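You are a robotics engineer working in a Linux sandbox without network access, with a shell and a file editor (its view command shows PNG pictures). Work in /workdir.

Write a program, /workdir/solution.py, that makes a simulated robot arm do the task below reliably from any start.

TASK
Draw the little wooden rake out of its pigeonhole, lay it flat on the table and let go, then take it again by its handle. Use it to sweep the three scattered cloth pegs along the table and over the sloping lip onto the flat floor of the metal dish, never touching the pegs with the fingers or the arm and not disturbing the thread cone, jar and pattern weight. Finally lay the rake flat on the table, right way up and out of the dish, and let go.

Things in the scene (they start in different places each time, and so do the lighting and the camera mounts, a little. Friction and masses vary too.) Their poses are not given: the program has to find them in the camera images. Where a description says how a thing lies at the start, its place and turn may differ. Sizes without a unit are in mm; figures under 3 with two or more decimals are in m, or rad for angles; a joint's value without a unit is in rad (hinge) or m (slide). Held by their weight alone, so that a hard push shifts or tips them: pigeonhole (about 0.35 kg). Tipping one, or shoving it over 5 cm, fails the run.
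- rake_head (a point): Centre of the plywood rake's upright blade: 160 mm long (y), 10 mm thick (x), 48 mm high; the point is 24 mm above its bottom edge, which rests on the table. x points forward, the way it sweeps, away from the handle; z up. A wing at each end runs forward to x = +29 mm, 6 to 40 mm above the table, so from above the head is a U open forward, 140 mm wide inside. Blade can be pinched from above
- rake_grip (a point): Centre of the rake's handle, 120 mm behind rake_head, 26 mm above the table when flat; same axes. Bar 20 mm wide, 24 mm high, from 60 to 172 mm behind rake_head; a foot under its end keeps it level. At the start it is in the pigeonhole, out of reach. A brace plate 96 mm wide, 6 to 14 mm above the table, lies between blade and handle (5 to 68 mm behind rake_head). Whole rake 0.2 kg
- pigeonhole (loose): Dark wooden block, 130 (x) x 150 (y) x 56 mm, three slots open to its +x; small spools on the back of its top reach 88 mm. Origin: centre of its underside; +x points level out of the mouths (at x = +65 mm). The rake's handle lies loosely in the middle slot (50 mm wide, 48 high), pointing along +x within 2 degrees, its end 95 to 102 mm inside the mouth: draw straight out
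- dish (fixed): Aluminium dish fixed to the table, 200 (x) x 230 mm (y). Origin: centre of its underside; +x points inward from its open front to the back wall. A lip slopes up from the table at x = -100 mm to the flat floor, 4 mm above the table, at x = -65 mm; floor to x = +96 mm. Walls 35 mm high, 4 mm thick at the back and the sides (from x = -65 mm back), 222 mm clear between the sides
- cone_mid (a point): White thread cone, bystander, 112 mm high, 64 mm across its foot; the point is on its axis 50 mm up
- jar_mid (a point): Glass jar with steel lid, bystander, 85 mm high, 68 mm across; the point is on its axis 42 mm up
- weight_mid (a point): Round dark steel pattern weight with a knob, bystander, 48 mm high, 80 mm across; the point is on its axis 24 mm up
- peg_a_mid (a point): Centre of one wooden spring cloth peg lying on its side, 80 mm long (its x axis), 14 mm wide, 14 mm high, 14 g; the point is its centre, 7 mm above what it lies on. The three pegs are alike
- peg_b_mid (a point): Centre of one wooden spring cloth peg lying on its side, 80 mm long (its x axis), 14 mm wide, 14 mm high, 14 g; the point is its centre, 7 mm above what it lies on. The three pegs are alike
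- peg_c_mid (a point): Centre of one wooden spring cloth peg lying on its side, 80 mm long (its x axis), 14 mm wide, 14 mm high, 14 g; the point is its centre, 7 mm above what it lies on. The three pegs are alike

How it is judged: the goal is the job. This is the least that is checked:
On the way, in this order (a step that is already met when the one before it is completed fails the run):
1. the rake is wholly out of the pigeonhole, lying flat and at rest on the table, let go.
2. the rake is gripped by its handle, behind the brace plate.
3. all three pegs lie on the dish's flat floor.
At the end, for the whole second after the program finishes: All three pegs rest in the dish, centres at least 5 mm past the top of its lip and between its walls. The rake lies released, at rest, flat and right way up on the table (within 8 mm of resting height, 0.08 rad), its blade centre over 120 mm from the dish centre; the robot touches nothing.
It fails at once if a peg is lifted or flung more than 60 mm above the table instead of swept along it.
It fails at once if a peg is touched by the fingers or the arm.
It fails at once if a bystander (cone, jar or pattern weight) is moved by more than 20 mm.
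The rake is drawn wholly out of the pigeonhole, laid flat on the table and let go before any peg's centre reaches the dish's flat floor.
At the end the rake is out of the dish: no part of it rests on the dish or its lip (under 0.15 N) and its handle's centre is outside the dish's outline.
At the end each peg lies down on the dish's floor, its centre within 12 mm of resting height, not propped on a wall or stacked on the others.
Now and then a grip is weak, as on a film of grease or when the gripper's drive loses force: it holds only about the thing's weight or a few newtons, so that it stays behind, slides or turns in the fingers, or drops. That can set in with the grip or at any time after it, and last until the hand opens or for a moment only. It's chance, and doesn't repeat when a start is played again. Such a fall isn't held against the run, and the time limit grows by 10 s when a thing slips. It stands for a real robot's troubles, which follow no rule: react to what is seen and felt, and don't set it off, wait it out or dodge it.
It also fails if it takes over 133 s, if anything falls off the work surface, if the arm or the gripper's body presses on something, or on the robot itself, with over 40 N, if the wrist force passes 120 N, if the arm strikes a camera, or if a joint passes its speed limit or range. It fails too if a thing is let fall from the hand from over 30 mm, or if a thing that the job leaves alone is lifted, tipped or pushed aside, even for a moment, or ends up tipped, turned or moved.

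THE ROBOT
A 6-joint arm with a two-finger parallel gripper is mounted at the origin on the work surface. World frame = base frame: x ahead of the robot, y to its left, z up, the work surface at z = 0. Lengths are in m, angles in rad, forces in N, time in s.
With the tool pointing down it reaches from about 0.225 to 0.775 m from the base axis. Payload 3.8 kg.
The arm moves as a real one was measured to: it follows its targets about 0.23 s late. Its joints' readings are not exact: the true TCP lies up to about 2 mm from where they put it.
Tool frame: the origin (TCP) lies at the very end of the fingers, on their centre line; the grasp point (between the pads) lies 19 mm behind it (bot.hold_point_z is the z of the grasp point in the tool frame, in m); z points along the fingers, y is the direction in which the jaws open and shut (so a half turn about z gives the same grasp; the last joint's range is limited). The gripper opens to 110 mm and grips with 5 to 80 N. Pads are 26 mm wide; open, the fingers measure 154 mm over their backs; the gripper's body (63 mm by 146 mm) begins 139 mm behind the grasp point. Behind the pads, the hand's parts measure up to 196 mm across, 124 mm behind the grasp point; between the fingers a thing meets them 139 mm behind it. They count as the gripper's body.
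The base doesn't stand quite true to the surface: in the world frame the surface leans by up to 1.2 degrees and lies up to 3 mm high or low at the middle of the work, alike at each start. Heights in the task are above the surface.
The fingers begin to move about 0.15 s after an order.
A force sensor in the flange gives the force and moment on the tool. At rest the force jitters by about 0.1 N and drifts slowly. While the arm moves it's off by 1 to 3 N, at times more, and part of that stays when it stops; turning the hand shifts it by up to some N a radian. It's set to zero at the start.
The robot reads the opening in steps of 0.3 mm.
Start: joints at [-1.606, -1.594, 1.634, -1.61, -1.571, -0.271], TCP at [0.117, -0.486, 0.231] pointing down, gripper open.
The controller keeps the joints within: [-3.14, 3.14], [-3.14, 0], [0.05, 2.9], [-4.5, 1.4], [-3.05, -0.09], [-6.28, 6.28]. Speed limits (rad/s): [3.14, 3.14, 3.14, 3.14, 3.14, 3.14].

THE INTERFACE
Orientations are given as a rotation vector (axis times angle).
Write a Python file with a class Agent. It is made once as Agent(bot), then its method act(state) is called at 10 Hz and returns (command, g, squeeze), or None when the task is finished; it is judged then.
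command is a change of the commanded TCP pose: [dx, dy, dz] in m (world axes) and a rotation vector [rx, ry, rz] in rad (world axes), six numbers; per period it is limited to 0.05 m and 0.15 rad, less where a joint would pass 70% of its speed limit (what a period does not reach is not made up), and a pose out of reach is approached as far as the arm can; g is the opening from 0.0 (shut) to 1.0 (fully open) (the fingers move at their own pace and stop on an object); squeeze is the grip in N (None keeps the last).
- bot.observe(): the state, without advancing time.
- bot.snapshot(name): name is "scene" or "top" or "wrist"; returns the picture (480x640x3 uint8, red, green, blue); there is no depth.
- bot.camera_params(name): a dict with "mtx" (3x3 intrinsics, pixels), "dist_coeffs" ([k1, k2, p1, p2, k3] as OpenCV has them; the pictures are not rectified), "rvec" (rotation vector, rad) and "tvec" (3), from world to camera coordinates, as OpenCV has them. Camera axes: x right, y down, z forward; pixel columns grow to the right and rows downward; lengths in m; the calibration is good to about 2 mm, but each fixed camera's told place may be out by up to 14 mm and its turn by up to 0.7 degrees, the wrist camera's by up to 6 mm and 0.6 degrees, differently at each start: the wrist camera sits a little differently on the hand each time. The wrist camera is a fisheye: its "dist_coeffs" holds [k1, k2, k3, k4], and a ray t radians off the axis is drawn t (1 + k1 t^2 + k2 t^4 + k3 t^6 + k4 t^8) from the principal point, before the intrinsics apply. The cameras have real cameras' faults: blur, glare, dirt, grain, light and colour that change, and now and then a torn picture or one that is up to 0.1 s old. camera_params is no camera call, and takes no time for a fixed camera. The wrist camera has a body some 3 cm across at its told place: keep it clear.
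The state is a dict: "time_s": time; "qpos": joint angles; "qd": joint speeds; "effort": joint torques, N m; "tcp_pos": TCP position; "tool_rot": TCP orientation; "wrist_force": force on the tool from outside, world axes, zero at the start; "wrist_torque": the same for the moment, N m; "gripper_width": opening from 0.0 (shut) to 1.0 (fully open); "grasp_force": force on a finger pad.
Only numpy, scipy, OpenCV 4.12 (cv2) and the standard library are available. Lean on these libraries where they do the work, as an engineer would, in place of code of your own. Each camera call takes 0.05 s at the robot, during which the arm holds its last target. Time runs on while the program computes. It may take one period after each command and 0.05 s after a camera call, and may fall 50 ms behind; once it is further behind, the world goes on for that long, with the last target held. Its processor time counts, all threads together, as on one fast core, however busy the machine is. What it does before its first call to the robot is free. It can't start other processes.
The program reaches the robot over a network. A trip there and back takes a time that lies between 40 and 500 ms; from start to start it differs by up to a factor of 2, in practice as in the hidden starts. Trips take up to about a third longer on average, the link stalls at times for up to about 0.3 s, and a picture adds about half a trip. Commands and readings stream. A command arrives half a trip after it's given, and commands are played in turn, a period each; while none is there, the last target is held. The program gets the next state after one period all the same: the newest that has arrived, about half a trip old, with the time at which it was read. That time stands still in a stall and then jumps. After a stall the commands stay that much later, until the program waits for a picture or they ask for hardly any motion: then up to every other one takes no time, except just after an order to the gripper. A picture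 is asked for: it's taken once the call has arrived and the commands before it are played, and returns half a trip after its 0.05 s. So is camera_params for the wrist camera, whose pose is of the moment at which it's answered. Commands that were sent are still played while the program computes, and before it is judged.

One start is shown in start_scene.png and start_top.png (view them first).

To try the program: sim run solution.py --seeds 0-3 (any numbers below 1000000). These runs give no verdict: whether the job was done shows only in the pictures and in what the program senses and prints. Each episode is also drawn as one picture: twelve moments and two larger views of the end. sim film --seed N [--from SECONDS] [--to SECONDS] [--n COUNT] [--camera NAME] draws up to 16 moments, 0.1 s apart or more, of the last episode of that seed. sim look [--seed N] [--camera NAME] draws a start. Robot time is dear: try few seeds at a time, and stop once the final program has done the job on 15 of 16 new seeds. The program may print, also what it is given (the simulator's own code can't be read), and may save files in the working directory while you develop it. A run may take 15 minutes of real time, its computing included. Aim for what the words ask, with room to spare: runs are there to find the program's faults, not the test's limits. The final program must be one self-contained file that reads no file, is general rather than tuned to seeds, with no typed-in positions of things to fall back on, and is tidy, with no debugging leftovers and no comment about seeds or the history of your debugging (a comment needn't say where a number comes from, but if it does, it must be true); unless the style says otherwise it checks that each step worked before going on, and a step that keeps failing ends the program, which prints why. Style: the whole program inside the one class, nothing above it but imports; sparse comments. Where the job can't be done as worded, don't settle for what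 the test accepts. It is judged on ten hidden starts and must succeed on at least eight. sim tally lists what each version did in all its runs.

View /workdir/start_scene.png

View /workdir/start_top.png

```bash
cd /workdir; ls -la; sim --help; sim run --help; sim look --help; sim film --help; nproc; python3 -c "import cv2,scipy,numpy;print(cv2.__version__,scipy.__version__,numpy.__version__)"
```

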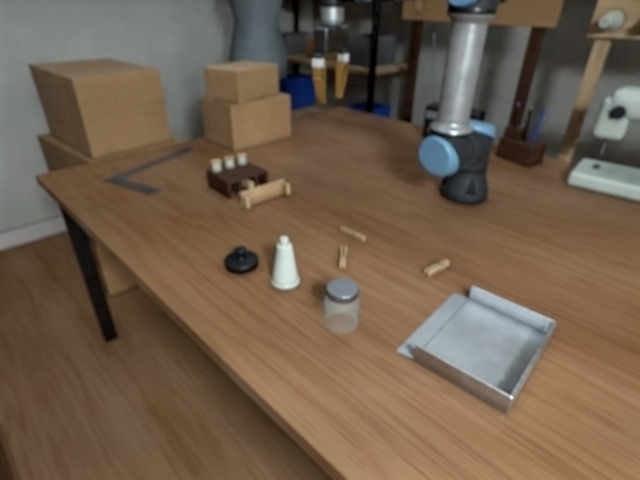

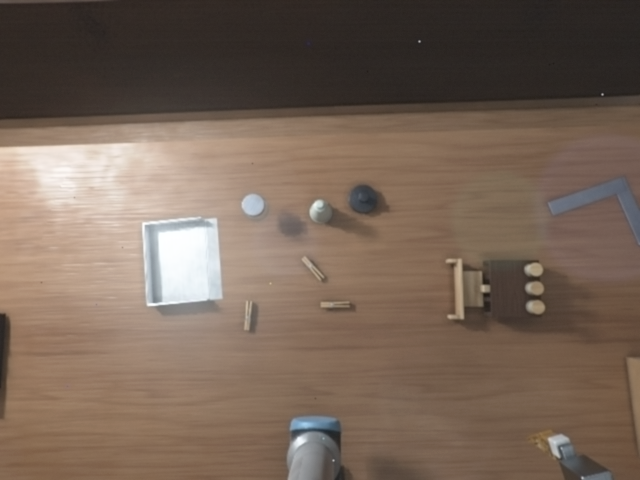

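```text
total 640
drwxr-xr-x  3 agent agent   4096 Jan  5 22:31 .
drwxr-xr-x 23 root  root    4096 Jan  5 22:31 ..
drwxr-xr-x  2 agent agent   4096 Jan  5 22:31 pics
-rw-r--r--  1 agent agent 352621 Jan  1  1970 start_scene.png
-rw-r--r--  1 agent agent 284742 Jan  1  1970 start_top.png
usage: sim [-h] {run,look,film,tally} ...

positional arguments:
  {run,look,film,tally}

options:
  -h, --help            show this help message and exit
usage: sim run [-h] [--seeds SEEDS] [--film] program

positional arguments:
  program

options:
  -h, --help     show this help message and exit
  --seeds SEEDS
  --film
usage: sim look [-h] [--seed SEED] [--camera CAMERA]

options:
  -h, --help       show this help message and exit
  --seed SEED
  --camera CAMERA
usage: sim film [-h] [--seed SEED] [--from START] [--to STOP] [--n N]
                [--camera CAMERA]

options:
  -h, --help       show this help message and exit
  --seed SEED
  --from START
  --to STOP
  --n N
  --camera CAMERA
4
4.12.0 1.16.1 2.3.5
```

```bash
cd /workdir; for s in 0 1 2 3 4 5; do sim look --seed $s --camera top; done; sim look --seed 0 --camera wrist; sim look --seed 1; ls pics; sim tally
```

```text
picture: /workdir/pics/look_1.png
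picture: /workdir/pics/look_2.png
picture: /workdir/pics/look_3.png
picture: /workdir/pics/look_4.png
picture: /workdir/pics/look_5.png
picture: /workdir/pics/look_6.png
picture: /workdir/pics/look_7.png
picture: /workdir/pics/look_8.png
look_1.png
look_2.png
look_3.png
look_4.png
look_5.png
look_6.png
look_7.png
look_8.png
no runs yet
```

```bash
cd /workdir; python3 -c "
import cv2,numpy as np
I=[cv2.imread(f'pics/look_{i}.png') for i in range(1,9)]
print([i.shape for i in I])
cv2.imwrite('m.png',np.vstack([np.hstack(I[0:3]),np.hstack(I[3:6])]))"
```

View /workdir/m.png

View /workdir/pics/look_7.png

```text
[(480, 640, 3), (480, 640, 3), (480, 640, 3), (480, 640, 3), (480, 640, 3), (480, 640, 3), (480, 640, 3), (480, 640, 3)]
```

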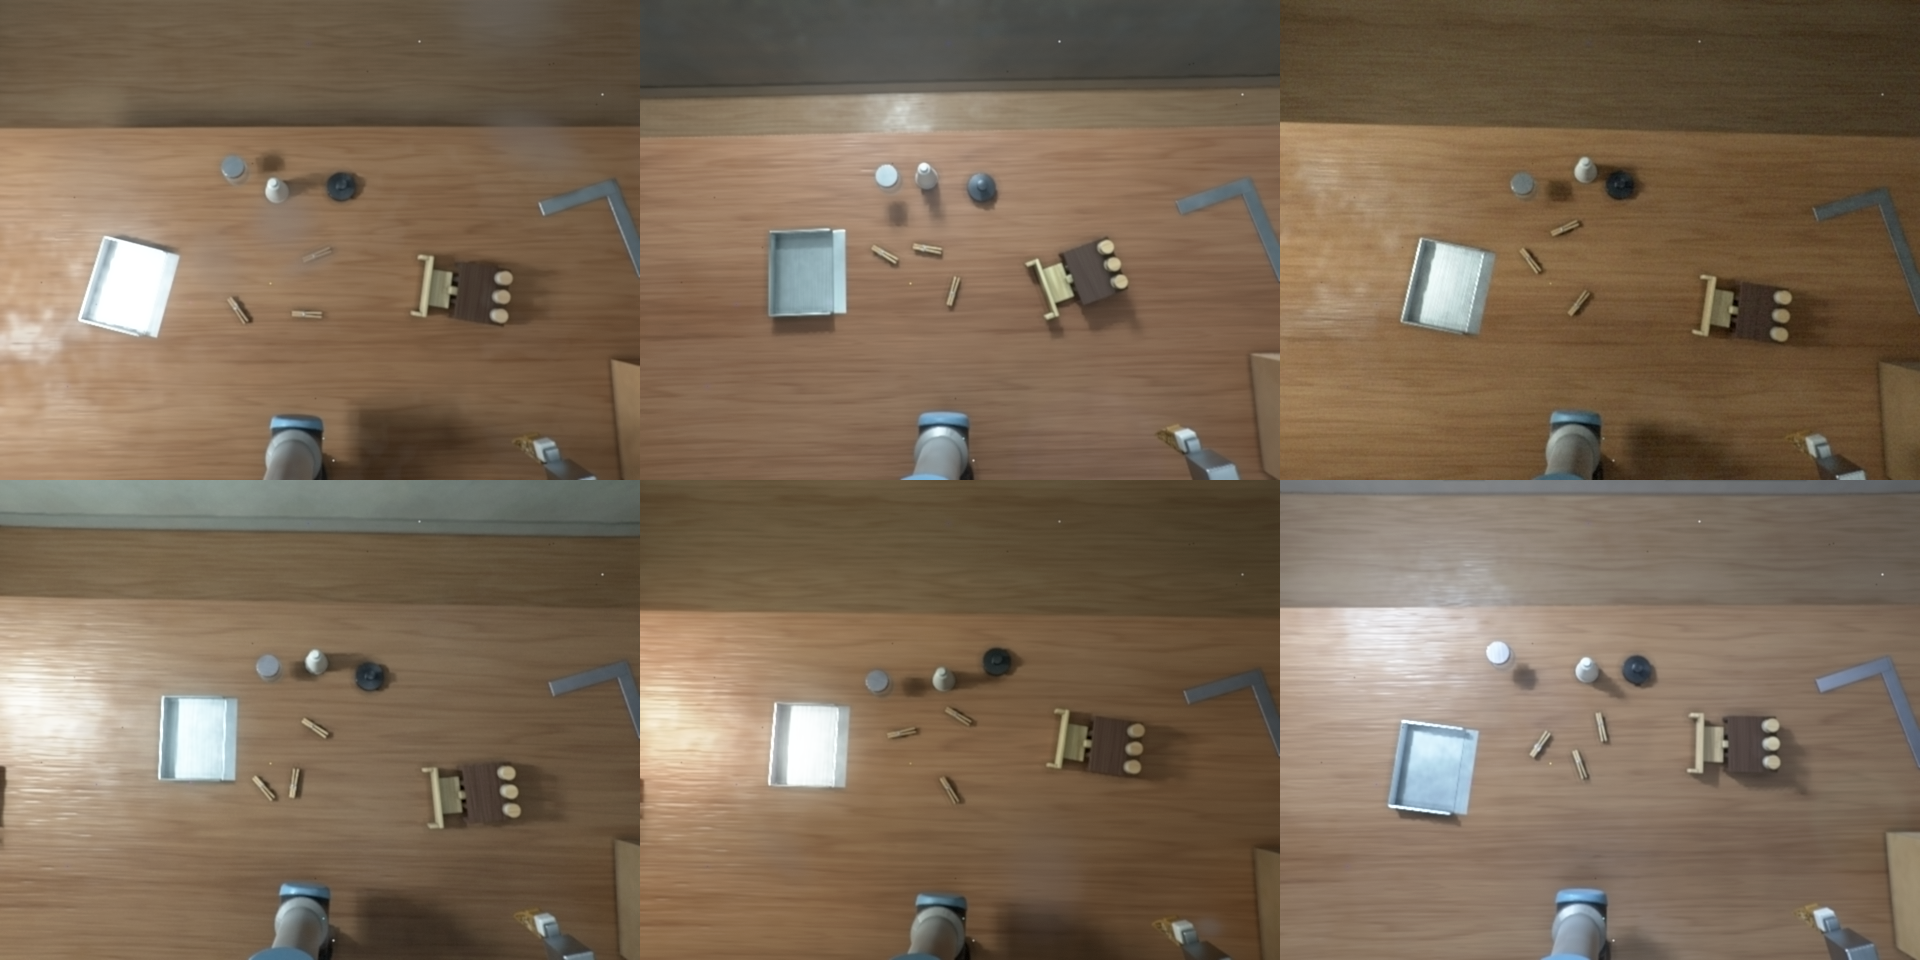

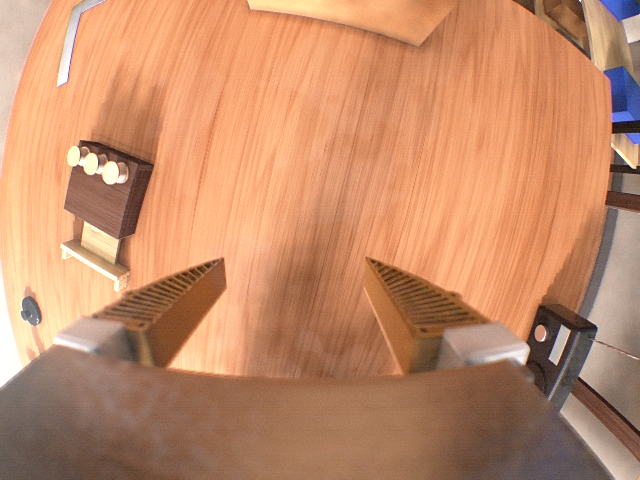

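```bash
cd /workdir; mkdir -p d; cat > probe.py <<'E'
import numpy as np, cv2, pickle, time
from scipy.spatial.transform import Rotation as R
class Agent:
    def __init__(s,bot):
        s.bot=bot; s.g=s.run(); s.rec=[]
    def act(s,st):
        s.st=st
        return next(s.g,None)
    def snap(s,n):
        t0=s.bot.observe()['time_s']
        im=s.bot.snapshot(n); t1=s.bot.observe()['time_s'];p=s.bot.camera_params(n); o=s.bot.observe()
        print(n,t0,t1,o['time_s'])
        s.rec.append((n,im,p,o))
        Rc=R.from_rotvec(np.ravel(p['rvec'])); C=-Rc.inv().apply(np.ravel(p['tvec']))
        if n=='wrist':
            T=R.from_rotvec(o['tool_rot']); print(' in tool',T.inv().apply(C-o['tcp_pos']).round(4),(T.inv()*Rc.inv()).as_matrix().round(3).tolist(),o['tcp_pos'],o['qpos'])
        else: print(C)
    def move(s,p,yaw,v=0.3):
        p=np.array(p); Rt=R.from_euler('z',yaw)*R.from_euler('x',np.pi)
        d=p-s.p; r=(Rt*s.R.inv()).as_rotvec()
        n=int(max(np.linalg.norm(d)/v*15,np.linalg.norm(r)/1*15,3))
        u=np.diff((1-np.cos(np.linspace(0,np.pi,n+1)))/2)
        for k in u: yield (np.r_[d*k,r*k],1.0,None)
        s.p=p;s.R=Rt
        for k in range(8): yield (np.zeros(6),1.0,None)
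    def run(s):
        print(s.st,s.bot.hold_point_z)
        s.p=np.array(s.st['tcp_pos']); s.R=R.from_rotvec(s.st['tool_rot']); print(s.R.as_matrix())
        for n in ['top','scene','wrist']:
            s.snap(n); print(s.rec[-1][2])
        y0=np.arctan2(*s.R.as_matrix()[1::-1,0]); print(y0)
        yaw=np.round(y0/(np.pi/2))*np.pi/2
        for p in [(0.47,-0.35,0.22),(0.47,-0.15,0.2),(0.47,0.05,0.18),(0.47,0.3,0.18),(0.47,0.45,0.15)]:
            yield from s.move(p,yaw); s.snap('wrist')
        s.snap('top'); s.snap('scene')
        pickle.dump(s.rec,open('d/p_%d.pkl'%(time.time()*1000),'wb'))
E
sim run probe.py --seeds 0; ls d
```

```text
seed 0: ran (18.55 s)
  peaks (forces smoothed over 0.04 s; joint_speed as a share of its limit): {'wrist_N': 1.4, 'joint_speed': 0.27}
  printed:
    {'time_s': 0.0, 'qpos': array([-1.60632 , -1.594308,  1.633836, -1.610292, -1.5708  , -0.271356]), 'qd': array([ 3.77382417e-04, -1.42499436e-04, -1.33682910e-03,  6.74075942e-06,
           -7.26017437e-04, -1.83411477e-04]), 'effort': array([-5.29272882e-01, -2.29912978e+01, -2.46043750e+01, -2.85019859e+00,
           -4.31356590e-02,  2.55331888e-03]), 'tcp_pos': array([ 0.11680636, -0.48614645,  0.23108836]), 'tool_rot': array([-1.94466474e+00, -2.46733558e+00, -3.75633434e-05]), 'wrist_force': array([0., 0., 0.]), 'wrist_torque': array([-3.51079926e-05, -4.93980672e-04,  2.98814046e-04]), 'grasp_force': 0.0, 'gripper_width': 1.0000904977375566} -0.0189
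    [[-2.33652355e-01  9.72320203e-01 -2.52276269e-06]
     [ 9.72320203e-01  2.33652354e-01  3.24368582e-05]
     [ 3.21284620e-05  5.12601517e-06 -9.99999999e-01]]
    top 0.0 0.3833 0.3833
    [ 0.48651893 -0.0650677   1.19379076]
    {'mtx': array([[438.34666667,   0.        , 319.5       ],
           [  0.        , 438.34666667, 239.5       ],
           [  0.        ,   0.        ,   1.        ]]), 'dist_coeffs': array([-0.05,  0.06,  0.  ,  0.  ,  0.  ]), 'rvec': array([ 2.13981708, -2.16887586,  0.12439139]), 'tvec': array([-0.04870822,  0.63003093,  1.12550406])}
    scene 0.3833 0.9333 0.9333
    [1.18340115 0.56664417 0.59282437]
    {'mtx': array([[423.28,   0.  , 319.5 ],
           [  0.  , 423.28, 239.5 ],
           [  0.  ,   0.  ,   1.  ]]), 'dist_coeffs': array([-0.05,  0.06,  0.  ,  0.  ,  0.  ]), 'rvec': array([ 0.90693868,  2.30774882, -1.25496736]), 'tvec': array([ 0.46918456, -0.15854068,  1.35192283])}
    wrist 0.9333 1.475 1.825
     in tool [-0.0677 -0.0201 -0.2207] [[-0.0, 0.978, 0.206], [-1.0, -0.0, -0.0], [-0.0, -0.206, 0.978]] [ 0.11679612 -0.48615664  0.23110956] [-1.606332 -1.594308  1.633788 -1.610268 -1.570812 -0.271308]
    {'mtx': array([[298.56 ,   0.   , 316.316],
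           [  0.   , 298.7  , 240.844],
           [  0.   ,   0.   ,   1.   ]]), 'dist_coeffs': array([-0.0221 , -0.00037, -0.00071, -0.00026]), 'rvec': array([-0.3650395 ,  3.07885562,  0.32099844]), 'tvec': array([-0.02037734,  0.46224102,  0.55915869])}
    1.8066286537315106
    wrist 4.425 4.975 5.325
     in tool [-0.0677 -0.0202 -0.2207] [[-0.0, 0.978, 0.206], [-1.0, -0.0, -0.0], [-0.0, -0.206, 0.978]] [ 0.47002416 -0.35000925  0.22003419] [-0.87078  -1.383936  1.433124 -1.620048 -1.570788  0.700056]
    wrist 7.125 7.675 8.0083
     in tool [-0.0677 -0.0202 -0.2207] [[-0.0, 0.978, 0.206], [-1.0, -0.0, -0.0], [-0.0, -0.206, 0.978]] [ 0.47001932 -0.15000355  0.20001776] [-0.583968 -1.604736  1.723488 -1.689588 -1.570812  0.986784]
    wrist 9.8083 10.3667 10.7
     in tool [-0.0677 -0.0202 -0.2207] [[-0.0, 0.978, 0.206], [-1.0, -0.0, -0.0], [-0.0, -0.206, 0.978]] [0.47001881 0.04999541 0.18003249] [-0.181428 -1.6491    1.816644 -1.738392 -1.570848  1.389372]
    wrist 12.7 13.2583 13.5917
     in tool [-0.0677 -0.0202 -0.2207] [[-0.0, 0.978, 0.206], [-1.0, -0.0, -0.0], [-0.0, -0.206, 0.978]] [0.47000759 0.29998422 0.18000606] [ 0.325392 -1.442496  1.604424 -1.732704 -1.570824  1.896204]
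    wrist 15.0917 15.65 15.9833
     in tool [-0.0677 -0.0201 -0.2207] [[-0.0, 0.978, 0.206], [-1.0, -0.0, -0.0], [-0.0, -0.206, 0.978]] [0.46998352 0.44999081 0.14999859] [ 0.55626  -1.207884  1.38486  -1.747704 -1.570824  2.12706 ]
    top 15.9833 16.5333 16.5333
    [ 0.48651893 -0.0650677   1.19379076]
    scene 16.5333 17.0833 17.0833
    [1.18340115 0.56664417 0.59282437]
seed 0 drawn, picture: /workdir/pics/film_1_0.png
1 run
p_1799188357079.pkl
```

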